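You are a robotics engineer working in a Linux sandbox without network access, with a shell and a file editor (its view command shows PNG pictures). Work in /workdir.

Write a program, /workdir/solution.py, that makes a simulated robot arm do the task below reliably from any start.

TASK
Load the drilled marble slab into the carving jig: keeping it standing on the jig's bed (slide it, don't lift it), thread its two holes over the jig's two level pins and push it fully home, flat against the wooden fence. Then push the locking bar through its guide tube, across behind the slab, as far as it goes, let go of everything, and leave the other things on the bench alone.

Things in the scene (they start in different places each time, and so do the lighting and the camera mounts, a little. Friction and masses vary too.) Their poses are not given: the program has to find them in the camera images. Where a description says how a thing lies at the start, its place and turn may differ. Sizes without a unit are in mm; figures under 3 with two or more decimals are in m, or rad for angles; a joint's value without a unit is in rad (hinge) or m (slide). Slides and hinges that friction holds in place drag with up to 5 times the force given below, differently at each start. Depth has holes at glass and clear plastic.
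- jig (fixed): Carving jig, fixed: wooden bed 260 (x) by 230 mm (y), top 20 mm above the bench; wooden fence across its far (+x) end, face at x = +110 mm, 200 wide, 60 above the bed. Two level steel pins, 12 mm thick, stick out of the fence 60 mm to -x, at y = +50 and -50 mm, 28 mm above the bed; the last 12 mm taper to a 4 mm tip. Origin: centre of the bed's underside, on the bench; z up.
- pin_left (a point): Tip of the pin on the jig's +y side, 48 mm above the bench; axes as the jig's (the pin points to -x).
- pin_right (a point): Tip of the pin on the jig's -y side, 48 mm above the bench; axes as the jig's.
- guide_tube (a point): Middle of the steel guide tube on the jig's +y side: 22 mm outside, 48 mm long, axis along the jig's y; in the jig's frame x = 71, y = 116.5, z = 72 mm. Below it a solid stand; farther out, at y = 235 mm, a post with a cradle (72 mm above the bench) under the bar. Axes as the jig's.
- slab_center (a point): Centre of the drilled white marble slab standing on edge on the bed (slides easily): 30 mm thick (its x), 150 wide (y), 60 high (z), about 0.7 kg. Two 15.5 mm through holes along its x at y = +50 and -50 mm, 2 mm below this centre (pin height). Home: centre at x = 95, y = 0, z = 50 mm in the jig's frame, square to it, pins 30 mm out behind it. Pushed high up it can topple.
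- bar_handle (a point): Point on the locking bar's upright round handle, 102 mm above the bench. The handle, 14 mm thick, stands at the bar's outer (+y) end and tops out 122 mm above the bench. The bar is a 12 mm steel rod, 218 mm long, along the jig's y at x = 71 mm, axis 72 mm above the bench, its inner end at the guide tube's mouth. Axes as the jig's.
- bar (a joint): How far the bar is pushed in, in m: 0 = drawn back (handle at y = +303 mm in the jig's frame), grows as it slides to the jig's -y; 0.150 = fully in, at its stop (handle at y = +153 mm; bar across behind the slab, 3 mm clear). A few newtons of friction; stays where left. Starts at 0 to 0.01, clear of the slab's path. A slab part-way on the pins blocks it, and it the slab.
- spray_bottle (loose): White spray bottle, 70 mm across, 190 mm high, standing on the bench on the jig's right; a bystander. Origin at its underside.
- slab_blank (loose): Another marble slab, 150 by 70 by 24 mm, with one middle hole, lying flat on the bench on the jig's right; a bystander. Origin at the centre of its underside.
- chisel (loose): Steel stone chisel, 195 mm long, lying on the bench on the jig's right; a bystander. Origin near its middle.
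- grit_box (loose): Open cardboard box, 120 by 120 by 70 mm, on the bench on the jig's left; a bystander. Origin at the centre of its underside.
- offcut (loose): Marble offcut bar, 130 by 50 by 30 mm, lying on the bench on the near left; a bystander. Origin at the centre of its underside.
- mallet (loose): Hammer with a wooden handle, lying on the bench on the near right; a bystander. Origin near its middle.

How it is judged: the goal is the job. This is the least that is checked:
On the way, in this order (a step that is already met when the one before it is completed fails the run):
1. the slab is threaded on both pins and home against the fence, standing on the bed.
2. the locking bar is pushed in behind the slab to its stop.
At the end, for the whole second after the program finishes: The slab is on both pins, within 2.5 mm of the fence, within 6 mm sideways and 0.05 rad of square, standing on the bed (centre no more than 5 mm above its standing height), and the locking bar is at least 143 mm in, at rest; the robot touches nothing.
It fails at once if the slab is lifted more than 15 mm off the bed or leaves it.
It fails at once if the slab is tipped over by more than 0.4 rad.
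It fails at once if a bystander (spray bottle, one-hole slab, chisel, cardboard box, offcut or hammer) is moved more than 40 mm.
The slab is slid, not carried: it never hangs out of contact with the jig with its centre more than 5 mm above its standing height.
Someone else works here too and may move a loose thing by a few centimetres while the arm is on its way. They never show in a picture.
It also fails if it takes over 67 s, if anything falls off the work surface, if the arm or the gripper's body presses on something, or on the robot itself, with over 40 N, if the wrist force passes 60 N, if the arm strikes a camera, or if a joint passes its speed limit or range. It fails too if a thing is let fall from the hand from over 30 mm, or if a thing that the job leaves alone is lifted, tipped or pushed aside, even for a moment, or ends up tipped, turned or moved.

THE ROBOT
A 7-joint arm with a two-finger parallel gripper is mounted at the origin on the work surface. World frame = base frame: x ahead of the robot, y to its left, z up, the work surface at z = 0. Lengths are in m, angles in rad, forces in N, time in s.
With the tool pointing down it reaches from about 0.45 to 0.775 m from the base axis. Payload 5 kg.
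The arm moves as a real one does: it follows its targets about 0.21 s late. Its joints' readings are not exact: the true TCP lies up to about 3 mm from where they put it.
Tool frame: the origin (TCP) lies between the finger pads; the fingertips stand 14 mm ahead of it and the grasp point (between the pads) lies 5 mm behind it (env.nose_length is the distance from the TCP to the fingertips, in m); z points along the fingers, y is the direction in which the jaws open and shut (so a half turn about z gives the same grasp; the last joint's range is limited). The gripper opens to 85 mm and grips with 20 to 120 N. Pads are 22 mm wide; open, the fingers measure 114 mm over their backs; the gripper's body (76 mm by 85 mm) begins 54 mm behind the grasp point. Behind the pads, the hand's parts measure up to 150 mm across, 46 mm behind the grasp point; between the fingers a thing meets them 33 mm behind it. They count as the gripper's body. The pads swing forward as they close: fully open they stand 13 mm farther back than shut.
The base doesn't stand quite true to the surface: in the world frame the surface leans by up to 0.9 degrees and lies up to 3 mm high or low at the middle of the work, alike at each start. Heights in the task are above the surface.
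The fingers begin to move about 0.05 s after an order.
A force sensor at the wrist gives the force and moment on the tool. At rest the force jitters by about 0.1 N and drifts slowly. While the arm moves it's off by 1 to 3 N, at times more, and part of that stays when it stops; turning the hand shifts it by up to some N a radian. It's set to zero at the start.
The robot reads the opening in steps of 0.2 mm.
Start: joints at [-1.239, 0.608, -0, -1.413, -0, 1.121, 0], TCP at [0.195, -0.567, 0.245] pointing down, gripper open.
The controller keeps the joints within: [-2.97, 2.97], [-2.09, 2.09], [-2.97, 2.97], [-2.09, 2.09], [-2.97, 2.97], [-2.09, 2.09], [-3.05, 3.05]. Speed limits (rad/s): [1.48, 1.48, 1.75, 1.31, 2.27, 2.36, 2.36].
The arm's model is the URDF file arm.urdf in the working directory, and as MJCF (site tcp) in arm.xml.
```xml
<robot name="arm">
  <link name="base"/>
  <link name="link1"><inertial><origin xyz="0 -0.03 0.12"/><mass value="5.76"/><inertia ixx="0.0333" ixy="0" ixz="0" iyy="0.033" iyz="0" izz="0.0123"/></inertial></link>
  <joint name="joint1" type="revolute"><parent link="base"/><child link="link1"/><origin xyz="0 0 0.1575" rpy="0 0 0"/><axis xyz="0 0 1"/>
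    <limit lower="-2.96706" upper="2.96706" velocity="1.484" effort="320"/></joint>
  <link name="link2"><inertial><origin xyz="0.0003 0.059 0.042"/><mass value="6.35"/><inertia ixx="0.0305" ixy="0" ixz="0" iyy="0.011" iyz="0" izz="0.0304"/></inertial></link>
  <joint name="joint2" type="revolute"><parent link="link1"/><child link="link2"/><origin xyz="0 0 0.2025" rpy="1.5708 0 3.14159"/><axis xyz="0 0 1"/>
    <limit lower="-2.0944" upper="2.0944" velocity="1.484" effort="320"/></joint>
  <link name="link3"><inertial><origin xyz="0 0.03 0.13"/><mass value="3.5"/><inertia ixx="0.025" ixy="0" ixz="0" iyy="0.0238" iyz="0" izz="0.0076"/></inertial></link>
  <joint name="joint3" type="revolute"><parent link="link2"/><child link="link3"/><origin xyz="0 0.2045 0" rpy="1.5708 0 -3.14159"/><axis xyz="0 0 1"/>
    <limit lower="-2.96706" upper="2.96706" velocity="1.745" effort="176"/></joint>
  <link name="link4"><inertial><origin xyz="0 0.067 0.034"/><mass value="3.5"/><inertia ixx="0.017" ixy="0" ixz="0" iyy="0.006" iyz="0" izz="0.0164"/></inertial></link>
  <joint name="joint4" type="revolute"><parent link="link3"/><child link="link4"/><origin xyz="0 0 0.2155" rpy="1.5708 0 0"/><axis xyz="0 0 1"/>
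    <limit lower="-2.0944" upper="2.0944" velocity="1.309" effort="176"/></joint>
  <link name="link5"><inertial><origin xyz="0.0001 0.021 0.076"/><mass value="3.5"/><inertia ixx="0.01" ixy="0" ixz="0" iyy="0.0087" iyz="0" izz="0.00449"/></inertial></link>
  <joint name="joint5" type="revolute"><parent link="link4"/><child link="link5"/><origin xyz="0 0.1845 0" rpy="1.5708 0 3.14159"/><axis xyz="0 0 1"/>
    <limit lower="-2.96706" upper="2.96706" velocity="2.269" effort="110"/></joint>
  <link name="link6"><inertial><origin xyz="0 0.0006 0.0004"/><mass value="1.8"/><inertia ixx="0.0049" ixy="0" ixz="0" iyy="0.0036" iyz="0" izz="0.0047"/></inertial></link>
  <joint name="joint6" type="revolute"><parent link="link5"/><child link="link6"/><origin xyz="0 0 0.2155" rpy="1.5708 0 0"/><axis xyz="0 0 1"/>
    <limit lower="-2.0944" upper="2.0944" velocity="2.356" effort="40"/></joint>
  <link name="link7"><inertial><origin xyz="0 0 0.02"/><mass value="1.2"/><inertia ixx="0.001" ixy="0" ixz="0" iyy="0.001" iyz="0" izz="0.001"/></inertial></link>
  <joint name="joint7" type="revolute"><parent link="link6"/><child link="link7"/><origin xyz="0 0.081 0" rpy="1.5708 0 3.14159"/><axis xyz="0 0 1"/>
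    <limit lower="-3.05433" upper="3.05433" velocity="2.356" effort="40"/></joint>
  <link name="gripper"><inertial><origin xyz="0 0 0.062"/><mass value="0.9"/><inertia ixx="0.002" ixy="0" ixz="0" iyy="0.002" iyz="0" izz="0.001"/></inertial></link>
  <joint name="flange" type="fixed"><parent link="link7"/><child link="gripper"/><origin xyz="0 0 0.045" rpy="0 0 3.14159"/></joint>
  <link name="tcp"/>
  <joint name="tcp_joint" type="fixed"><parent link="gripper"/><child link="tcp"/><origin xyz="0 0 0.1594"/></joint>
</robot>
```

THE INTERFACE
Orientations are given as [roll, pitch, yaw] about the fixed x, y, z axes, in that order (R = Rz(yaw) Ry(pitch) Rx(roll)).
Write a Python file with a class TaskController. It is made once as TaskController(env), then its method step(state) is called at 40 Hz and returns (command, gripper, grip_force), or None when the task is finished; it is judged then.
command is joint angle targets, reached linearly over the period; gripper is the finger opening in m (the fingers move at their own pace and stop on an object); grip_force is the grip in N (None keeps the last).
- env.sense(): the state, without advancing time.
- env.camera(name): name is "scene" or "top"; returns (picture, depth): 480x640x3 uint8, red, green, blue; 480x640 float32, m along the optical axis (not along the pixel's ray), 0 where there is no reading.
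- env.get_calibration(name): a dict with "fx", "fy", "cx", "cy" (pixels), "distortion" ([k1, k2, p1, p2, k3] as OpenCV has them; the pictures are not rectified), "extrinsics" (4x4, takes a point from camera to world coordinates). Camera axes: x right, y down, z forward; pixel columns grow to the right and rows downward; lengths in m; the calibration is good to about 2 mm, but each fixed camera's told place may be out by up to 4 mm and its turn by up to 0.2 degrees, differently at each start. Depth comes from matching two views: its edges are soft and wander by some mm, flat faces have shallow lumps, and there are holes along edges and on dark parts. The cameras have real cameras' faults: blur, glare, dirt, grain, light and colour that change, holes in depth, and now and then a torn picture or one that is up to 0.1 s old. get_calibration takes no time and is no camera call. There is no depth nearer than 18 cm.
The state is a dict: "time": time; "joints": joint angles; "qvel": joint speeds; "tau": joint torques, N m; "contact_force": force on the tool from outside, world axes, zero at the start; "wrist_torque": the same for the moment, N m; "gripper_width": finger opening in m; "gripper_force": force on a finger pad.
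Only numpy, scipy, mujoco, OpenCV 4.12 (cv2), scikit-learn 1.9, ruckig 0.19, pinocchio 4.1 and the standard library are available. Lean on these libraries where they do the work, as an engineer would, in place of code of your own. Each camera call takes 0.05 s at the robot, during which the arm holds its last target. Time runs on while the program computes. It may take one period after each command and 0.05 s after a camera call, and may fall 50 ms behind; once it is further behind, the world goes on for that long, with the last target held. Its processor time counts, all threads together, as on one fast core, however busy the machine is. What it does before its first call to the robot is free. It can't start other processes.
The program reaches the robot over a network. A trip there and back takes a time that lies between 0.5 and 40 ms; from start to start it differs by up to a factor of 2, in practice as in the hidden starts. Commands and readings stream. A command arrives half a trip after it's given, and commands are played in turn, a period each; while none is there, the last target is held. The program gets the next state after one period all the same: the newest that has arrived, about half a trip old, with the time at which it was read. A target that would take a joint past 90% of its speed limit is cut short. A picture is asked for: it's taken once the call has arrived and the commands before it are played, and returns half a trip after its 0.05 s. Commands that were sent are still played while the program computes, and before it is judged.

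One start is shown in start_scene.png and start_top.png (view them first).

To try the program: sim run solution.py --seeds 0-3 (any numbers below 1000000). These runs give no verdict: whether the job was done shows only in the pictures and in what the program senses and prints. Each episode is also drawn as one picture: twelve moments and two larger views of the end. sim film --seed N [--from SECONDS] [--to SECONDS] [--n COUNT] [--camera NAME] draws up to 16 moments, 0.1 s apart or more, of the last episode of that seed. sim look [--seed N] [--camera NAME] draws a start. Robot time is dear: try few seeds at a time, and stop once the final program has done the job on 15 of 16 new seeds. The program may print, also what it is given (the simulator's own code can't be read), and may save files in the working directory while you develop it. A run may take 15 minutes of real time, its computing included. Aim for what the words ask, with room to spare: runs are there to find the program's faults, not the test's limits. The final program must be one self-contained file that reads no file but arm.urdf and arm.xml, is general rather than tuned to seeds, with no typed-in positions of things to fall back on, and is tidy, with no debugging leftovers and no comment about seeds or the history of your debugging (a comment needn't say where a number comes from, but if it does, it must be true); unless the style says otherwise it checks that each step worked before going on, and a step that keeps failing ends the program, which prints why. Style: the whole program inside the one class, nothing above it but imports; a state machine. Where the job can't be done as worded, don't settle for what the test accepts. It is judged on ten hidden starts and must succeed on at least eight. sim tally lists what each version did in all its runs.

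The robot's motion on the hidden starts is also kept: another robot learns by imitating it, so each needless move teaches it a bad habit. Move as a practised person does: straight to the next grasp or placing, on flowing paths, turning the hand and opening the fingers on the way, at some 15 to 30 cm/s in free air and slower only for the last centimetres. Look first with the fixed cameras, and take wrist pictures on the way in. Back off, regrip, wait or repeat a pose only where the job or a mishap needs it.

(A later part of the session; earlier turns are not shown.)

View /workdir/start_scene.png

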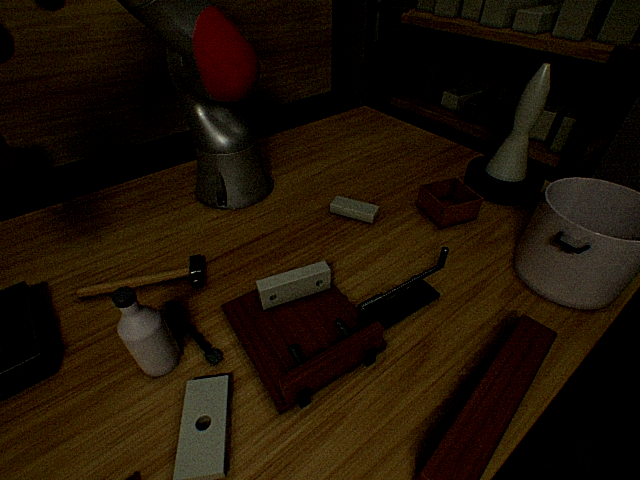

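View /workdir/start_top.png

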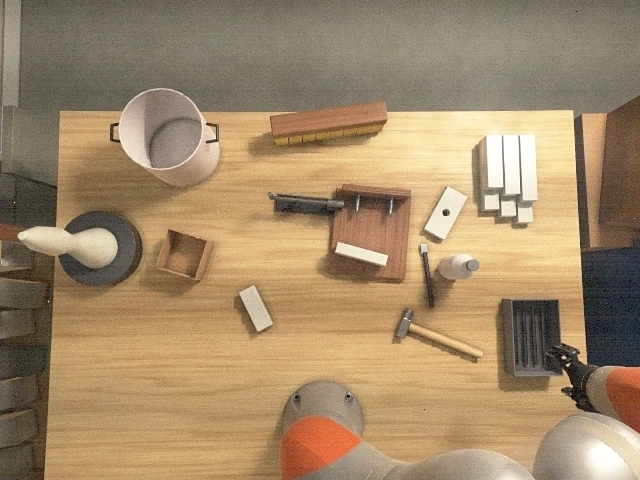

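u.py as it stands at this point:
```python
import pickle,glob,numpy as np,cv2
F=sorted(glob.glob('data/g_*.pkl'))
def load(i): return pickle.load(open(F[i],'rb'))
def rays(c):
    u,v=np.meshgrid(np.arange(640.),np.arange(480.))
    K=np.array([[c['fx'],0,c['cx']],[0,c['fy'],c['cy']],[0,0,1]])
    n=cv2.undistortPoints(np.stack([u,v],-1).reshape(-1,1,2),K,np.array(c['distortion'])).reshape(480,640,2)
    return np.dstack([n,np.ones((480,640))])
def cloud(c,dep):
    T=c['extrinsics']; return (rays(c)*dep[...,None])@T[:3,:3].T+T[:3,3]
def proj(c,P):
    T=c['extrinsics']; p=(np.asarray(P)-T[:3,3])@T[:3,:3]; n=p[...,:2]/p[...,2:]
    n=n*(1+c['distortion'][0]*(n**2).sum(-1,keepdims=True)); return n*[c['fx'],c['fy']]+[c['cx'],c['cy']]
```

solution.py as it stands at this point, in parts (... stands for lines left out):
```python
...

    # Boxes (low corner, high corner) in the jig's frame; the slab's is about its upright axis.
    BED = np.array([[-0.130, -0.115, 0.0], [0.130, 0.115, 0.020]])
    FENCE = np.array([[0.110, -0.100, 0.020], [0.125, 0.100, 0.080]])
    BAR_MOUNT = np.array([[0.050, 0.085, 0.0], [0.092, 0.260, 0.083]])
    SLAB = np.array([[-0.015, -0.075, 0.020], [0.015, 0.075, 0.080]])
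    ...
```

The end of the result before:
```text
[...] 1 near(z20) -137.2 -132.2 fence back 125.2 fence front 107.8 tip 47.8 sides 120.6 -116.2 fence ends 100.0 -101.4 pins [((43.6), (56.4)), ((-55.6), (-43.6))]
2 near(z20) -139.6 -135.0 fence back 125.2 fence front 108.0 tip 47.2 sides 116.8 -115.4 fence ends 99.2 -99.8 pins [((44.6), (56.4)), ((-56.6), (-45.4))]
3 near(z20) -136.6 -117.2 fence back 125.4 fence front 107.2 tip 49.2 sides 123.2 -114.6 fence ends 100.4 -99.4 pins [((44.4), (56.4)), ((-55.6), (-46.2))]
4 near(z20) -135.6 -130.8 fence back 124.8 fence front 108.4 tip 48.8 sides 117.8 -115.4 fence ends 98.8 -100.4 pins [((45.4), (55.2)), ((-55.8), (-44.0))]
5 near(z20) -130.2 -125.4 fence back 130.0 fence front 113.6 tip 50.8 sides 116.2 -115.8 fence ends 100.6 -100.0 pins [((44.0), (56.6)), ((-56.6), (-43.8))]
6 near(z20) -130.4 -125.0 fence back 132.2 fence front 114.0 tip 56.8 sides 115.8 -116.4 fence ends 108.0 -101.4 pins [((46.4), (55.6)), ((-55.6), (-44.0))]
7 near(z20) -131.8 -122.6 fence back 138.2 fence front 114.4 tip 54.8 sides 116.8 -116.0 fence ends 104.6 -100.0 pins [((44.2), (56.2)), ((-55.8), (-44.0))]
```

```bash
cd /workdir; sed -i 's/\[0.125, 0.100, 0.080\]/[0.130, 0.100, 0.080]/' solution.py; mkdir -p logs
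cat > devtail.py <<'E'

import pickle, time
Base = TaskController
class Rec:
    def __init__(s, env): s.e=env; s.shots=[]; s.nose_length=env.nose_length
    def get_calibration(s,n): return s.e.get_calibration(n)
    def camera(s,n):
        r=s.e.camera(n); s.shots.append((n,r)); return r
class TaskController(Base):
    def __init__(s, env):
        super().__init__(Rec(env)); s.L=[]
        np.set_printoptions(suppress=True,precision=1,linewidth=200)
    def _look_at_slab(s):
        r=super()._look_at_slab(); print('      look',None if r is None else r*1e3,'was',s.slab*1e3); return r
    def step(s, st):
        a=s.state; r=super().step(st)
        if hasattr(s,'tip'):
            s.L.append((st['time'],a,s.target,s.tip,s.force,st['gripper_width'],st['gripper_force'],np.array(st['joints']),s.joints.copy(),np.array(st['wrist_torque'])))
            if s.entering: print('%.2f %s>'%(st['time'],a),s.tip*1e3,'F',s.force,'w %.1f'%(st['gripper_width']*1e3))
        if r is None:
            print('jig',s.jig[:3,3]*1e3,round(np.arctan2(s.jig[1,0],s.jig[0,0]),3),'hold',getattr(s,'hold',np.zeros(2))*1e3)
            s.env.camera('scene'); s.env.camera('top')
            pickle.dump(dict(L=s.L,shots=s.env.shots,cal=s.calibration,jig=s.jig,js=s.jig_in_scene),open('/workdir/logs/%d.pkl'%int(s.jig[0,3]*1e6),'wb'))
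        return r
E
cat > show.py <<'E'
import pickle,sys,glob,os,numpy as np
np.set_printoptions(suppress=True,precision=1,linewidth=200,floatmode='fixed')
f=sorted(glob.glob('logs/%s*.pkl'%sys.argv[1].strip('_')),key=os.path.getmtime)[-1]
L=pickle.load(open(f,'rb'))['L']; n=int(sys.argv[2])
for l in [l for l in L if len(sys.argv)<4 or l[1] in sys.argv[3:]][::n]: print('%.2f %-9s'%(l[0],l[1][:9]),l[2][[0,1,2,5]]*1e3,l[3][[0,1,2,5]]*1e3,l[4],'%.1f %.0f'%(l[5]*1e3,l[6]))
E
cat solution.py devtail.py > dev.py; sim run dev.py --seeds 0; ls pics; python3 show.py _ 4
```

```text
seed 0: ran (23.64 s, 0.41 s of it while the program computed)
  peaks (forces smoothed over 0.04 s; joint_speed as a share of its limit): {'wrist_N': 42.06, 'joint_speed': 0.75}
  printed:
    3.52 reach> [  -47.5    10.1   161.8     0.1    -0.1 -1427. ] F [ 0.7  1.5 -0.9] w 75.1
          look [-48.4  29.7 125.3] was [-48.4  29.8 141.8]
    3.55 look_again> [  -47.5    13.4   157.1     0.1    -0.  -1427.3] F [ 0.5  0.6 -1.5] w 75.1
    4.56 descend> [  -48.3    29.7    57.     -0.      0.2 -1445.4] F [ 0.4  0.9 -1.5] w 75.1
    5.03 grip> [  -48.2    29.7    46.4     0.     -0.4 -1445.4] F [-2.4 -0.3 14.1] w 29.7
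          look [-43.3  17.9 -27.2] was [-48.4  29.7 125.3]
    5.06 look_in_hand> [  -48.2    29.7    46.3     0.     -0.4 -1445.3] F [-2.6 -0.3 15.2] w 29.7
    5.90 square> [   -8.3    14.7    46.7     0.      0.6 -1549.9] F [-2.5 -0.9  1.9] w 29.7
    Trying again: the holes missed the pins.
    7.62 thread> [   41.7    11.9    46.6    -0.      3.7 -1570.8] F [-22.5   1.4  12.4] w 32.8
    8.88 back_off> [    6.8    11.9    46.6    -0.1     4.5 -1570.8] F [ 1.6  0.1 -1.3] w 32.8
    9.07 grip> [    5.5    11.9    46.7    -0.      3.8 -1570.8] F [ 2.3 -0.4  1.9] w 29.7
          look [ 3.8 11.5 -2.8] was [-43.3  17.9 -27.2]
    9.10 look_in_hand> [    5.5    11.9    46.7    -0.      3.8 -1570.8] F [ 2.1 -0.3  2.2] w 29.7
    9.52 square> [    7.8    10.2    46.7     0.2     5.5 -1570.4] F [-5.9  3.5 10.2] w 29.7
    11.62 thread> [   60.8     5.3    46.7    -0.2     5.5 -1570.9] F [-2.8 -1.4  0.2] w 32.8
    12.19 lift_out> [   63.6     5.4    60.9    -0.1     5.2 -1570.8] F [ 0.2 -0.4 -1.1] w 39.8
    13.64 step_behind> [  21.8    0.4   78.3   -0.  -150.2  -61.2] F [-1.6 -0.4 -0.4] w 26.1
    15.79 push_home> [  74.7    0.3   41.7   -0.2 -147.5   -0.2] F [-15.7  -1.1   9.2] w 26.1
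    18.27 to_handle> [  72.8  295.   126.5    0.  -147.8   -0.1] F [-0.8 -0.4  0. ] w 56.0
    21.04 push_bar> [  72.5  132.    96.     1.  -147.6    0.8] F [-2.8 14.7 -1.7] w 56.0
    Done: the slab is home and the bar is at its stop.
    22.22 withdraw> [  72.6  143.9  160.     1.  -147.8    0.8] F [-0.8 -0.2 -0.1] w 56.0
    jig [517.6 -50.4  -0.6] -0.121 hold [1.6 0.4]
seed 0 drawn, picture: /workdir/pics/film_9_0.png
1 run
film_9_0.png
0.80 reach     [ -259.0  -552.8   228.2 -1118.2] [ -259.0  -552.8   228.2 -1118.1] [-0.1  0.0  0.1] 85.3 0
0.90 reach     [ -257.3  -551.1   228.2 -1126.0] [ -259.0  -552.8   228.2 -1118.2] [-0.0 -0.0  0.1] 77.6 0
1.00 reach     [ -250.3  -543.8   228.2 -1139.5] [ -258.7  -552.5   228.2 -1119.8] [-0.2 -0.3 -0.2] 75.1 0
1.10 reach     [ -239.8  -529.4   228.2 -1153.1] [ -256.5  -550.2   228.2 -1126.9] [-0.9 -1.0 -0.3] 75.1 0
1.20 reach     [ -229.0  -508.3   228.2 -1166.6] [ -250.5  -543.4   228.2 -1137.6] [-0.1 -0.4 -0.5] 75.1 0
1.30 reach     [ -218.2  -483.3   228.2 -1180.2] [ -241.7  -530.8   228.2 -1149.9] [-1.6 -1.6 -0.3] 75.1 0
1.40 reach     [ -207.4  -457.9   228.2 -1193.7] [ -231.4  -512.3   228.2 -1162.8] [-0.4  0.7 -0.7] 75.1 0
1.50 reach     [ -196.6  -432.5   228.2 -1207.3] [ -220.7  -489.8   228.3 -1176.1] [ 0.1  0.8 -0.2] 75.1 0
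1.60 reach     [ -185.8  -407.1   228.2 -1220.8] [ -209.8  -465.6   228.4 -1189.5] [-0.1  1.0  0.2] 75.1 0
1.70 reach     [ -175.0  -381.7   228.2 -1234.4] [ -198.9  -440.7   228.4 -1203.0] [-0.3 -0.1 -0.2] 75.1 0
1.80 reach     [ -164.2  -356.3   228.2 -1247.9] [ -188.1  -415.4   228.4 -1216.5] [-0.9  0.3 -0.5] 75.1 0
1.90 reach     [ -153.4  -330.9   228.2 -1261.5] [ -177.3  -390.1   228.3 -1230.0] [ 0.5 -0.4 -0.1] 75.1 0
2.00 reach     [ -142.6  -305.5   228.2 -1275.0] [ -166.5  -364.7   228.3 -1243.6] [-0.1 -0.1 -0.1] 75.1 0
2.10 reach     [ -131.8  -280.2   228.2 -1288.6] [ -155.7  -339.3   228.3 -1257.1] [-0.5 -0.0  0.6] 75.1 0
2.20 reach     [ -121.0  -254.8   228.2 -1302.1] [ -144.9  -314.0   228.3 -1270.7] [-1.4 -0.4  0.1] 75.1 0
2.30 reach     [ -110.2  -229.4   228.2 -1315.7] [ -134.1  -288.6   228.3 -1284.2] [-0.3  1.1  0.6] 75.1 0
2.40 reach     [  -99.4  -204.0   228.2 -1329.2] [ -123.3  -263.2   228.2 -1297.7] [-0.0 -0.1 -1.0] 75.1 0
2.50 reach     [  -88.6  -178.6   228.2 -1342.8] [ -112.6  -237.9   228.2 -1311.3] [-0.5 -0.2 -0.7] 75.1 0
2.60 reach     [  -77.8  -153.2   228.2 -1356.3] [ -101.8  -212.5   228.2 -1324.8] [-0.4 -1.0 -0.5] 75.1 0
2.70 reach     [  -67.0  -127.8   228.2 -1369.9] [  -91.0  -187.2   228.2 -1338.4] [-0.3  0.7 -1.2] 75.1 0
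2.80 reach     [  -56.5  -102.4   228.1 -1383.4] [  -80.3  -161.9   228.2 -1351.9] [ 0.9 -0.1 -1.4] 75.1 0
2.90 reach     [  -49.8   -77.0   225.4 -1397.0] [  -69.5  -136.5   228.2 -1365.5] [ 0.8 -0.7  0.4] 75.1 0
3.00 reach     [  -48.4   -51.6   216.3 -1410.5] [  -59.7  -111.2   227.6 -1379.0] [ 0.2 -1.8  0.9] 75.1 0
3.10 reach     [  -48.4   -26.3   200.4 -1423.9] [  -52.9   -85.6   224.4 -1392.5] [1.5 1.1 1.5] 75.1 0
3.20 reach     [  -48.4    -2.7   180.8 -1429.0] [  -49.5   -60.1   216.1 -1406.1] [ 0.0 -0.7  1.0] 75.1 0
3.30 reach     [  -48.4    14.9   160.8 -1429.0] [  -48.0   -34.9   202.6 -1417.7] [ 0.4 -0.2  0.1] 75.1 0
3.40 reach     [  -48.4    25.5   141.3 -1429.0] [  -47.5   -11.9   185.4 -1424.0] [-0.6  0.3  0.9] 75.1 0
3.50 reach     [  -48.4    29.4   125.9 -1429.0] [  -47.4     6.4   166.6 -1426.7] [ 0.7  1.9 -0.9] 75.1 0
3.66 descend   [  -48.4    29.7   117.3 -1429.6] [  -47.9    23.1   139.1 -1428.1] [-0.4  0.7 -2.5] 75.1 0
3.76 descend   [  -48.4    29.7   113.0 -1437.0] [  -48.2    27.1   128.5 -1428.6] [ 0.3  0.5 -0.3] 75.1 0
3.86 descend   [  -48.4    29.7   108.3 -1444.6] [  -48.3    28.7   120.9 -1431.0] [ 0.1  0.1 -0.5] 75.1 0
3.96 descend   [  -48.4    29.7    99.0 -1445.5] [  -48.3    29.3   115.2 -1436.2] [-0.3  0.5 -0.0] 75.1 0
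4.06 descend   [  -48.4    29.7    87.1 -1445.5] [  -48.3    29.6   109.1 -1441.2] [0.1 0.1 1.2] 75.1 0
4.16 descend   [  -48.4    29.7    75.1 -1445.5] [  -48.2    29.6   100.5 -1443.7] [ 0.4 -1.0  0.1] 75.1 0
4.26 descend   [  -48.4    29.7    63.1 -1445.5] [  -48.2    29.7    90.0 -1444.8] [ 0.7 -0.7  0.6] 75.1 0
4.36 descend   [  -48.4    29.7    52.3 -1445.5] [  -48.2    29.7    78.6 -1445.2] [-0.2 -0.2 -0.8] 75.1 0
4.46 descend   [  -48.4    29.7    46.8 -1445.5] [  -48.2    29.7    67.0 -1445.4] [ 0.8  0.4 -0.8] 75.1 0
4.56 descend   [  -48.4    29.7    46.0 -1445.5] [  -48.3    29.7    57.0 -1445.4] [ 0.4  0.9 -1.5] 75.1 0
4.66 grip      [  -48.4    29.7    46.0 -1445.5] [  -48.4    29.7    50.8 -1445.4] [ 0.2 -0.3 -1.2] 73.5 0
4.76 grip      [  -48.4    29.7    46.0 -1445.5] [  -48.4    29.7    47.9 -1445.5] [ 0.0 -0.2 -0.5] 59.8 0
4.86 grip      [  -48.4    29.7    46.0 -1445.5] [  -48.4    29.7    46.7 -1445.5] [ 0.1 -0.1 -0.4] 44.8 0
4.96 grip      [  -48.4    29.7    46.0 -1445.5] [  -48.2    29.7    46.4 -1445.4] [-9.6 -0.9 25.6] 29.7 27
5.06 look_in_h [  -48.4    29.7    46.0 -1445.5] [  -48.2    29.7    46.3 -1445.3] [-2.6 -0.3 15.2] 29.7 28
5.22 square    [  -47.6    28.9    46.2 -1450.4] [  -48.2    29.7    46.3 -1445.4] [-3.4 -0.3 17.9] 29.7 28
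5.33 square    [  -42.1    25.7    46.3 -1471.8] [  -48.2    29.7    46.3 -1446.1] [-5.8  3.4 18.2] 29.7 28
5.42 square    [  -32.5    22.3    46.5 -1495.4] [  -46.9    28.8    46.4 -1453.2] [-6.8  5.4 14.8] 29.7 28
5.53 square    [  -22.5    19.0    46.7 -1519.1] [  -42.1    26.4    46.4 -1469.1] [-5.7  2.7 10.3] 29.7 27
5.62 square    [  -12.5    15.6    46.7 -1542.7] [  -34.4    23.4    46.5 -1489.6] [-4.2  1.9  4.1] 29.7 26
5.72 square    [   -2.5    12.5    46.8 -1564.7] [  -25.3    20.1    46.6 -1512.1] [-1.5  0.5  2.0] 29.7 26
5.83 square    [    7.4    11.8    46.8 -1570.8] [  -15.7    16.8    46.6 -1535.0] [-2.0  0.3  0.7] 29.7 26
5.92 thread    [   15.3    11.8    46.8 -1570.8] [   -5.9    14.2    46.7 -1553.8] [-2.1  0.2  2.4] 29.7 26
6.03 thread    [   17.2    11.8    46.8 -1570.8] [    3.7    12.8    46.7 -1563.7] [-2.7  0.7  2.9] 29.7 26
6.12 thread    [   15.2    11.8    46.8 -1570.8] [   10.9    12.2    46.8 -1568.0] [-2.3  0.4  2.9] 29.7 26
6.22 thread    [   14.3    11.8    46.8 -1570.8] [   14.1    12.0    46.8 -1569.7] [-2.6 -0.2  3.5] 29.7 26
6.33 thread    [   16.4    11.8    46.8 -1570.8] [   14.4    11.9    46.8 -1570.3] [-2.4  0.8  2.3] 29.7 26
6.42 thread    [   18.9    11.8    46.8 -1570.8] [   14.7    11.9    46.8 -1570.6] [-3.9  0.3  3.0] 29.7 26
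6.53 thread    [   21.4    11.8    46.8 -1570.8] [   16.1    11.8    46.8 -1570.7] [-3.8 -0.4  3.3] 29.7 26
6.62 thread    [   23.9    11.8    46.8 -1570.8] [   18.1    11.8    46.8 -1570.7] [-4.1  0.0  4.1] 29.7 26
6.72 thread    [   26.4    11.8    46.8 -1570.8] [   20.6    11.8    46.8 -1570.8] [ 0.5  0.3 -0.0] 32.4 0
6.83 thread    [   28.9    11.8    46.8 -1570.8] [   22.9    11.8    46.8 -1570.8] [-2.7  0.1  1.6] 32.8 1
6.92 thread    [   31.4    11.8    46.8 -1570.8] [   25.4    11.8    46.8 -1570.8] [-3.4  0.4  2.1] 32.8 1
7.03 thread    [   33.9    11.8    46.8 -1570.8] [   27.8    11.8    46.8 -1570.8] [-2.9 -0.3  1.5] 32.8 1
7.12 thread    [   36.4    11.8    46.8 -1570.8] [   30.3    11.8    46.8 -1570.8] [-3.2  0.3  2.0] 32.8 1
7.22 thread    [   38.9    11.8    46.8 -1570.8] [   32.8    11.8    46.8 -1570.8] [-2.8  0.3  1.7] 32.8 1
7.33 thread    [   41.4    11.8    46.8 -1570.8] [   35.3    11.8    46.8 -1570.8] [-2.4 -0.0  1.3] 32.8 1
7.42 thread    [   43.9    11.8    46.8 -1570.8] [   37.8    11.8    46.8 -1570.8] [-3.1  0.0  1.6] 32.8 1
7.53 thread    [   46.4    11.8    46.8 -1570.8] [   40.3    11.8    46.8 -1570.8] [-2.2  0.5  1.8] 32.8 2
7.62 thread    [   48.9    11.8    46.8 -1570.8] [   41.7    11.9    46.6 -1570.8] [-22.5   1.4  12.4] 32.8 11
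7.72 back_off  [   41.1    11.9    46.5 -1570.8] [   42.4    11.9    46.3 -1570.9] [-39.4   1.4  22.5] 32.8 21
7.83 back_off  [   37.5    11.9    46.5 -1570.8] [   41.9    11.9    46.2 -1570.8] [-20.4   1.3   6.8] 32.8 11
7.92 back_off  [   33.5    11.9    46.5 -1570.8] [   40.9    11.9    46.3 -1570.8] [-1.0  0.6 -1.0] 32.8 1
8.03 back_off  [   29.5    11.9    46.5 -1570.8] [   38.3    11.9    46.5 -1570.8] [ 0.4  0.2 -0.4] 32.8 0
8.12 back_off  [   25.5    11.9    46.5 -1570.8] [   34.8    11.9    46.6 -1570.8] [ 1.9  0.4 -0.8] 32.8 1
8.22 back_off  [   21.5    11.9    46.5 -1570.8] [   30.9    11.9    46.6 -1570.8] [ 1.7  0.1 -0.6] 32.8 1
8.32 back_off  [   17.5    11.9    46.5 -1570.8] [   26.9    11.9    46.6 -1570.8] [ 2.0 -0.9 -0.5] 32.8 1
8.43 back_off  [   13.5    11.9    46.5 -1570.8] [   23.0    11.9    46.6 -1570.8] [ 1.8 -0.2 -0.8] 32.8 1
8.53 back_off  [    9.5    11.9    46.5 -1570.8] [   19.0    11.9    46.6 -1570.8] [ 1.9  0.4 -1.4] 32.8 1
8.62 back_off  [    5.8    11.9    46.5 -1570.8] [   15.0    11.9    46.6 -1570.8] [ 2.1 -0.8 -1.7] 32.8 1
8.72 back_off  [    4.8    11.9    46.5 -1570.8] [   11.0    11.9    46.6 -1570.8] [ 2.3  0.1 -0.9] 32.8 1
8.82 back_off  [    4.8    11.9    46.5 -1570.8] [    7.8    11.9    46.6 -1570.8] [ 1.6  0.3 -1.5] 32.8 1
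8.93 grip      [    4.8    11.9    46.5 -1570.8] [    6.2    11.9    46.6 -1570.8] [ 1.8 -0.0 -0.7] 32.8 1
9.03 grip      [    4.8    11.9    46.5 -1570.8] [    5.7    11.9    46.7 -1570.8] [ 3.0 -0.2 -0.3] 29.7 25
9.19 square    [    4.8    11.9    46.5 -1570.8] [    5.3    11.9    46.7 -1570.8] [ 2.8 -0.4  2.1] 29.7 26
9.29 square    [    6.4    10.5    46.6 -1570.8] [    5.3    11.9    46.7 -1570.8] [ 3.0 -0.2  1.9] 29.7 26
9.39 square    [   12.1     7.8    46.6 -1570.8] [    5.4    11.7    46.7 -1570.7] [-2.0  4.7  6.7] 29.7 26
9.49 square    [   18.7     5.6    46.7 -1570.8] [    7.0    10.7    46.7 -1570.4] [-5.9  3.8 10.7] 29.7 27
9.59 thread    [   23.7     5.4    46.8 -1570.8] [   11.3     8.6    46.8 -1570.5] [-4.9  2.4 10.2] 29.7 27
9.69 thread    [   23.9     5.4    46.8 -1570.8] [   16.6     6.9    46.8 -1570.7] [-4.5  0.9  8.3] 29.7 26
9.79 thread    [   22.6     5.4    46.8 -1570.8] [   20.7     6.0    46.8 -1570.8] [-4.6  1.0  8.3] 29.7 26
9.89 thread    [   24.0     5.4    46.8 -1570.8] [   22.1     5.7    46.8 -1570.7] [-4.8  1.4  8.3] 29.7 26
9.99 thread    [   26.5     5.4    46.8 -1570.8] [   22.6     5.6    46.8 -1570.7] [-5.6  1.2  8.3] 29.7 26
10.09 thread    [   29.0     5.4    46.8 -1570.8] [   23.8     5.5    46.8 -1570.7] [-5.4  0.5  8.8] 29.7 26
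10.19 thread    [   31.5     5.4    46.8 -1570.8] [   25.7     5.4    46.9 -1570.8] [-5.6  0.5  9.1] 29.7 26
10.29 thread    [   34.0     5.4    46.8 -1570.8] [   28.1     5.4    46.7 -1570.8] [-2.4 -0.3  1.4] 32.8 1
10.39 thread    [   36.5     5.4    46.8 -1570.8] [   30.5     5.4    46.7 -1570.8] [-2.9  0.2  1.6] 32.8 1
10.49 thread    [   39.0     5.4    46.8 -1570.8] [   32.9     5.4    46.7 -1570.8] [-2.6 -0.0  1.4] 32.8 1
10.59 thread    [   41.5     5.4    46.8 -1570.8] [   35.4     5.4    46.7 -1570.8] [-2.8  0.2  2.0] 32.8 1
10.69 thread    [   44.0     5.4    46.8 -1570.8] [   37.9     5.4    46.7 -1570.8] [-2.3 -0.1  2.3] 32.8 1
10.79 thread    [   46.5     5.4    46.8 -1570.8] [   40.4     5.4    46.7 -1570.8] [-3.5 -0.6  1.9] 32.8 1
10.89 thread    [   49.0     5.4    46.8 -1570.8] [   42.9     5.4    46.7 -1570.8] [-2.6 -0.1  1.8] 32.8 1
10.99 thread    [   51.5     5.4    46.8 -1570.8] [   45.4     5.4    46.7 -1570.8] [-2.8  0.1  1.3] 32.8 1
11.09 thread    [   54.0     5.4    46.8 -1570.8] [   47.8     5.4    46.7 -1570.8] [-3.9 -1.1  2.0] 32.8 2
11.19 thread    [   56.5     5.4    46.8 -1570.8] [   50.3     5.3    46.7 -1570.9] [-4.4 -1.6  0.3] 32.8 2
11.29 thread    [   59.0     5.4    46.8 -1570.8] [   52.8     5.2    46.7 -1570.9] [-4.1 -2.1 -0.3] 32.8 2
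11.39 thread    [   61.5     5.4    46.8 -1570.8] [   55.4     5.3    46.7 -1570.9] [-2.9 -1.2 -0.3] 32.8 1
11.49 thread    [   63.5     5.4    46.8 -1570.8] [   57.9     5.3    46.7 -1570.9] [-2.9 -0.9 -0.9] 32.8 1
11.59 thread    [   63.6     5.4    46.8 -1570.8] [   60.3     5.3    46.7 -1570.9] [-2.7 -0.9  0.2] 32.8 1
11.69 lift_out  [   63.6     5.4    46.8 -1570.8] [   62.0     5.3    46.7 -1570.9] [-2.8 -1.7  0.6] 32.8 1
11.79 lift_out  [   63.6     5.4    47.1 -1570.8] [   63.1     5.4    46.8 -1570.8] [ 0.4 -0.0 -0.2] 39.6 0
11.89 lift_out  [   63.6     5.4    51.2 -1570.8] [   63.4     5.4    46.8 -1570.8] [ 0.6 -0.2 -0.5] 39.8 0
11.99 lift_out  [   63.6     5.4    61.9 -1570.8] [   63.5     5.4    47.8 -1570.8] [ 0.4 -0.0 -1.1] 39.8 0
12.09 lift_out  [   63.6     5.4    76.5 -1570.8] [   63.5     5.4    52.0 -1570.8] [ 0.6  0.2 -1.4] 39.8 0
12.19 lift_out  [   63.6     5.4    90.0 -1570.8] [   63.6     5.4    60.9 -1570.8] [ 0.2 -0.4 -1.1] 39.8 0
12.29 step_behi [   62.8     4.6    98.0 -1565.8] [   63.7     5.4    73.0 -1570.8] [ 0.2  0.4 -0.6] 39.8 0
12.39 step_behi [   57.3     1.7   100.0 -1531.0] [   63.7     5.2    84.9 -1570.0] [-0.2  0.4 -0.1] 39.8 0
12.49 step_behi [   47.8     0.4   100.0 -1447.6] [   62.3     4.2    93.1 -1560.0] [1.4 1.2 0.7] 38.4 0
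12.59 step_behi [   37.8     0.4   100.0 -1314.6] [   57.5     2.4    97.2 -1524.5] [0.9 0.5 0.3] 26.2 0
12.69 step_behi [   28.2     0.4   100.0 -1144.7] [   49.9     1.2    98.8 -1450.1] [ 0.1 -0.5  0.1] 26.1 0
12.79 step_behi [  22.5    0.4  100.0 -964.8] [   40.9     0.7    99.4 -1332.9] [-1.1  0.5 -0.3] 26.1 0
12.89 step_behi [  21.6    0.4  100.0 -784.8] [   32.1     0.5    99.7 -1182.8] [-1.6 -0.5 -0.5] 26.1 0
12.99 step_behi [  21.6    0.4  100.0 -604.8] [   26.3     0.4    99.9 -1015.2] [-1.2 -0.9 -0.2] 26.1 0
13.09 step_behi [  21.6    0.4  100.0 -424.9] [  23.5    0.4  100.0 -840.2] [-0.3  0.5 -0.4] 26.1 0
13.19 step_behi [  21.6    0.4   99.2 -255.1] [  22.4    0.4  100.0 -662.1] [-0.4  0.4  0.5] 26.1 0
13.29 step_behi [  21.6    0.4   93.5 -122.4] [  21.9    0.4   99.9 -484.8] [-0.2 -0.2 -0.7] 26.1 0
13.39 step_behi [ 21.6   0.4  82.2 -39.4] [  21.8    0.4   98.3 -320.3] [-0.1 -0.2  0.6] 26.1 0
13.49 step_behi [21.6  0.4 69.2 -4.9] [  21.8    0.4   93.1 -185.6] [-1.8  0.1  0.5] 26.1 0
13.59 step_behi [21.6  0.4 56.3 -0.0] [ 21.8   0.4  83.8 -92.0] [-0.4 -0.3 -0.4] 26.1 0
13.69 push_home [21.7  0.4 46.2 -0.0] [ 21.8   0.4  72.4 -39.6] [-0.7  0.3 -0.0] 26.1 0
13.79 push_home [24.3  0.4 42.3 -0.0] [ 21.8   0.4  60.6 -15.9] [-1.4 -1.3  0.2] 26.1 0
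13.89 push_home [30.1  0.4 42.0 -0.0] [22.2  0.4 51.2 -6.1] [-1.6 -0.2 -1.0] 26.1 0
13.99 push_home [36.1  0.4 42.0 -0.0] [24.7  0.4 45.9 -2.3] [-2.0 -0.1  0.1] 26.1 0
14.09 push_home [42.1  0.4 42.0 -0.0] [29.1  0.4 43.5 -0.9] [-1.8 -0.1  0.0] 26.1 0
14.19 push_home [48.1  0.4 42.0 -0.0] [34.5  0.4 42.6 -0.3] [-1.1 -0.4 -0.2] 26.1 0
14.29 push_home [54.1  0.4 42.0 -0.0] [40.0  0.3 42.1 -0.3] [-4.2 -1.3  1.2] 26.1 2
14.39 push_home [60.1  0.4 42.0 -0.0] [45.9  0.3 42.0 -0.2] [-4.0 -2.0  1.2] 26.1 2
14.49 push_home [65.8  0.4 42.0 -0.0] [51.9  0.3 41.9 -0.2] [-4.2 -1.4  1.5] 26.1 2
14.59 push_home [68.4  0.4 42.0 -0.0] [57.8  0.3 41.9 -0.2] [-3.9 -1.6  0.7] 26.1 2
14.69 push_home [67.7  0.4 42.0 -0.0] [63.0  0.3 41.9 -0.2] [-3.5 -1.7  0.7] 26.1 2
14.79 push_home [68.0  0.4 42.0 -0.0] [65.9  0.3 41.9 -0.2] [-3.6 -1.9  1.1] 26.1 2
14.89 push_home [69.0  0.4 42.0 -0.0] [66.8  0.2 41.9 -0.2] [-4.2 -2.1  1.2] 26.1 2
14.99 push_home [70.0  0.4 42.0 -0.0] [67.6  0.2 41.9 -0.2] [-4.3 -1.9  1.1] 26.1 2
15.09 push_home [71.0  0.4 42.0 -0.0] [68.5  0.2 41.9 -0.2] [-4.6 -1.9  1.3] 26.1 2
15.19 push_home [72.0  0.4 42.0 -0.0] [69.4  0.2 41.9 -0.2] [-4.2 -1.9  1.2] 26.1 2
15.29 push_home [73.0  0.4 42.0 -0.0] [70.4  0.2 41.9 -0.2] [-4.4 -2.0  1.1] 26.1 2
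15.39 push_home [74.0  0.4 42.0 -0.0] [71.4  0.2 41.9 -0.2] [-4.2 -2.4  1.0] 26.1 2
15.49 push_home [75.0  0.4 42.0 -0.0] [72.4  0.2 41.9 -0.2] [-4.6 -2.2  1.0] 26.1 2
15.59 push_home [76.0  0.4 42.0 -0.0] [73.4  0.2 41.9 -0.2] [-4.2 -2.5  0.9] 26.1 2
15.69 push_home [77.0  0.4 42.0 -0.0] [74.3  0.3 41.9 -0.2] [-4.9 -0.9  1.2] 26.1 2
15.79 push_home [74.7  0.3 41.7 -0.2] [74.7  0.3 41.7 -0.2] [-15.7  -1.1   9.2] 26.1 8
15.89 to_handle [73.9  0.3 41.7 -0.2] [74.9  0.3 41.5 -0.3] [-19.9  -1.1  11.7] 26.1 10
15.99 to_handle [69.7  0.3 41.7 -0.2] [74.6  0.2 41.6 -0.3] [-9.9 -0.6  4.4] 26.1 5
16.09 to_handle [65.6  0.3 43.4 -0.2] [73.5  0.3 41.7 -0.2] [-0.1  0.2 -0.1] 26.1 0
16.19 to_handle [64.8  0.3 50.7 -0.2] [70.4  0.3 42.0 -0.2] [-0.3 -0.4 -0.9] 26.1 0
16.29 to_handle [64.8  0.3 65.1 -0.2] [67.3  0.3 44.3 -0.2] [-0.9 -0.7 -1.1] 26.1 0
16.39 to_handle [64.8  0.3 85.2 -0.2] [65.8  0.3 51.1 -0.2] [-1.6 -1.2 -1.5] 26.1 0
16.49 to_handle [ 65.6   1.1 106.6  -0.2] [65.2  0.3 63.6 -0.2] [-1.0  0.0 -1.5] 27.4 0
16.59 to_handle [ 68.5   6.8 124.4  -0.2] [65.3  0.4 80.9 -0.3] [-1.8 -0.7 -1.1] 41.7 0
16.69 to_handle [ 71.4  19.4 135.4  -0.2] [ 66.5   1.9 100.0  -0.4] [-2.4 -0.6  0.2] 55.4 0
16.79 to_handle [ 72.6  39.0 139.6  -0.2] [ 68.6   7.3 116.8  -0.6] [-0.8 -1.4  0.4] 56.0 0
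16.89 to_handle [ 72.6  64.7 140.0  -0.2] [ 70.9  18.5 128.8  -0.7] [ 0.6 -2.0  1.2] 56.0 0
16.99 to_handle [ 72.6  92.7 140.0  -0.2] [ 72.3  36.0 135.3  -0.7] [-0.3 -1.9  0.6] 56.0 0
17.09 to_handle [ 72.6 120.7 140.0  -0.2] [ 72.9  58.9 138.2  -0.5] [-0.3 -1.3  1.0] 56.0 0
17.19 to_handle [ 72.6 148.7 140.0  -0.2] [ 73.3  84.8 139.3  -0.3] [-0.3 -1.0 -0.3] 56.0 0
17.29 to_handle [ 72.6 176.7 140.0  -0.2] [ 73.4 112.0 139.8  -0.2] [-1.5 -0.3 -0.3] 56.0 0
17.39 to_handle [ 72.6 204.7 140.0  -0.2] [ 73.5 139.6 139.9  -0.1] [-0.7 -0.3 -0.6] 56.0 0
17.49 to_handle [ 72.6 232.6 140.0  -0.2] [ 73.6 167.5 140.0  -0.1] [-0.3  0.1 -1.4] 56.0 0
17.59 to_handle [ 72.6 258.2 140.0  -0.2] [ 73.6 195.4 140.0  -0.1] [-1.4  0.4 -1.1] 56.0 0
17.69 to_handle [ 72.6 277.5 140.0  -0.2] [ 73.6 223.0 140.0   0.0] [-2.1  0.6 -0.3] 56.0 0
17.79 to_handle [ 72.6 289.9 140.0  -0.2] [ 73.4 248.0 140.0   0.2] [-0.7  0.1  0.2] 56.0 0
17.89 to_handle [ 72.6 295.3 139.2  -0.2] [ 73.2 268.3 140.0   0.3] [-0.2  2.4 -0.4] 56.0 0
17.99 to_handle [ 72.6 296.0 133.5  -0.2] [ 72.9 282.4 139.9   0.3] [-1.4  1.6 -0.0] 56.0 0
18.09 to_handle [ 72.6 296.0 122.2  -0.2] [ 72.8 290.3 138.3   0.3] [-1.2  0.4  1.0] 56.0 0
18.19 to_handle [ 72.6 296.0 109.4  -0.2] [ 72.8 293.9 133.1   0.1] [-1.5 -1.0  0.2] 56.0 0
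18.29 push_bar  [ 72.6 296.0  99.7  -0.2] [ 72.8 295.2 123.9  -0.1] [ 0.0 -0.3  0.5] 56.0 0
18.39 push_bar  [ 72.6 294.4  96.2  -0.2] [ 72.7 295.7 113.2  -0.2] [-0.6  0.1  0.3] 56.0 0
18.49 push_bar  [ 72.6 287.1  96.0  -0.2] [ 72.6 295.5 104.4  -0.3] [-0.7  0.1 -0.9] 56.0 0
18.59 push_bar  [ 72.6 275.7  96.0  -0.2] [ 72.5 293.4  99.4   0.0] [-1.4  0.9 -0.4] 56.0 0
18.69 push_bar  [ 72.6 263.7  96.0  -0.2] [ 72.6 287.3  97.3   0.1] [-1.1  0.7 -0.7] 56.0 0
18.79 push_bar  [ 72.6 251.7  96.0  -0.2] [ 72.7 277.9  96.5  -0.0] [-0.6  0.4  0.3] 56.0 0
18.89 push_bar  [ 72.6 239.7  96.0  -0.2] [ 72.7 267.4  96.3   0.3] [-2.1  4.6  1.8] 56.0 2
18.99 push_bar  [ 72.6 227.7  96.0  -0.2] [ 72.7 255.8  96.2   0.3] [-2.9  3.8  0.8] 56.0 2
19.09 push_bar  [ 72.6 215.7  96.0  -0.2] [ 72.7 243.9  96.1   0.3] [-3.4  3.9  0.2] 56.0 2
19.19 push_bar  [ 72.6 203.7  96.0  -0.2] [ 72.7 232.0  96.0   0.3] [-4.4  4.6  0.8] 56.0 2
19.29 push_bar  [ 72.6 191.7  96.0  -0.2] [ 72.6 220.0  96.0   0.3] [-4.1  4.2 -0.1] 56.0 2
19.39 push_bar  [ 72.6 179.7  96.0  -0.2] [ 72.6 208.0  96.0   0.3] [-3.5  4.4 -0.5] 56.0 2
19.49 push_bar  [ 72.6 167.7  96.0  -0.2] [ 72.6 196.0  96.0   0.3] [-3.1  4.3 -0.1] 56.0 2
19.59 push_bar  [ 72.6 155.7  96.0  -0.2] [ 72.6 184.0  96.0   0.3] [-3.4  5.1 -0.4] 56.0 2
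19.69 push_bar  [ 72.6 144.7  96.0  -0.2] [ 72.6 172.0  96.0   0.3] [-3.5  3.9 -0.6] 56.0 2
19.79 push_bar  [ 72.6 138.9  96.0  -0.2] [ 72.6 160.1  96.0   0.3] [-3.8  4.0 -0.4] 56.0 2
19.89 push_bar  [ 72.6 138.6  96.0  -0.2] [ 72.6 149.8  96.0   0.0] [-3.8  2.8 -0.2] 56.0 2
19.99 push_bar  [ 72.6 139.1  96.0  -0.2] [ 72.6 143.4  96.0  -0.1] [-2.5  2.9  0.7] 56.0 2
20.09 push_bar  [ 72.6 138.2  96.0  -0.2] [ 72.6 140.8  96.0  -0.1] [-2.2  3.5  0.2] 56.0 2
20.19 push_bar  [ 72.6 137.2  96.0  -0.2] [ 72.6 139.7  96.0   0.1] [-2.1  3.7  0.4] 56.0 2
20.29 push_bar  [ 72.6 136.2  96.0  -0.2] [ 72.5 138.8  96.0   0.1] [-2.3  3.6  0.2] 56.0 2
20.39 push_bar  [ 72.6 135.2  96.0  -0.2] [ 72.5 137.8  96.0   0.2] [-2.3  3.4  0.5] 56.0 2
20.49 push_bar  [ 72.6 134.2  96.0  -0.2] [ 72.5 136.8  96.0   0.2] [-2.5  3.4  0.2] 56.0 2
20.59 push_bar  [ 72.6 133.2  96.0  -0.2] [ 72.5 135.8  96.0   0.2] [-2.1  3.6  0.4] 56.0 2
20.69 push_bar  [ 72.6 132.2  96.0  -0.2] [ 72.5 134.8  96.0   0.2] [-2.4  3.6  0.5] 56.0 2
20.79 push_bar  [ 72.6 131.2  96.0  -0.2] [ 72.5 133.8  96.0   0.2] [-2.6  3.5  0.5] 56.0 2
20.89 push_bar  [ 72.6 130.2  96.0  -0.2] [ 72.5 132.8  96.0   0.2] [-2.8  3.2  0.5] 56.0 2
20.99 push_bar  [ 72.6 129.2  96.0  -0.2] [ 72.5 132.1  96.0   0.4] [-3.1 10.5 -0.5] 56.0 5
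21.09 withdraw  [ 72.5 132.1  96.0   0.8] [ 72.5 131.8  96.0   1.1] [-2.1 19.0 -2.8] 56.0 10
21.19 withdraw  [ 72.5 134.6  96.0   0.8] [ 72.5 132.1  96.0   1.6] [-1.2 13.8 -3.0] 56.0 7
21.29 withdraw  [ 72.5 140.0  96.1   0.8] [ 72.4 132.5  96.0   1.2] [-1.6  1.5 -0.9] 56.0 1
21.39 withdraw  [ 72.5 143.6  98.8   0.8] [ 72.5 134.7  96.0   0.5] [-1.0 -0.5 -0.1] 56.0 0
21.49 withdraw  [ 72.5 143.9 107.9   0.8] [ 72.5 138.6  96.6   0.7] [-1.3  0.1 -1.2] 56.0 0
21.59 withdraw  [ 72.5 143.9 123.1   0.8] [ 72.4 141.6  99.8   0.9] [-0.9  0.2 -1.7] 56.0 0
21.69 withdraw  [ 72.5 143.9 139.9   0.8] [ 72.4 143.0 107.8   0.9] [-1.5  0.0 -1.0] 56.0 0
21.79 withdraw  [ 72.5 143.9 153.6   0.8] [ 72.5 143.6 120.4   0.8] [-1.0  0.8 -0.3] 56.0 0
21.89 withdraw  [ 72.5 143.9 160.6   0.8] [ 72.7 143.8 134.9   0.8] [-0.5 -1.0  0.1] 56.0 0
21.99 withdraw  [ 72.5 143.9 162.0   0.8] [ 72.8 143.9 147.5   0.8] [-1.0 -0.4  1.3] 56.0 0
22.09 withdraw  [ 72.5 143.9 162.0   0.8] [ 72.7 143.9 155.6   0.8] [-0.8 -0.5  0.9] 56.0 0
22.19 withdraw  [ 72.5 143.9 162.0   0.8] [ 72.6 143.9 159.5   0.8] [-0.7  0.0 -0.3] 56.0 0
```

View /workdir/pics/film_9_0.png

```bash
cd /workdir; cat > v2.py <<'E'
import pickle,glob,os,sys,numpy as np,cv2
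from u import proj
f=sorted(glob.glob('logs/%s*.pkl'%sys.argv[1].strip('_')),key=os.path.getmtime)[-1]
d=pickle.load(open(f,'rb')); r=[];r2=[]
for n,(im,dep) in d['shots'][6:]:
    u,v=proj(d['cal'][n],d['jig'][:3,3]+[0,0,.05]).astype(int); w=100
    a=im[max(v-w,0):v+w,u-w:u+w,::-1]; a=((a/np.percentile(a,99.5)).clip(0,1)**.7*255).astype(np.uint8); r.append(cv2.resize(a,(500,500),interpolation=cv2.INTER_CUBIC))
while len(r)%4: r.append(r[0]*0)
cv2.imwrite('a.png',np.vstack([np.hstack(r[i:i+4]) for i in range(0,len(r),4)]))
E
python3 v2.py _
```

View /workdir/a.png

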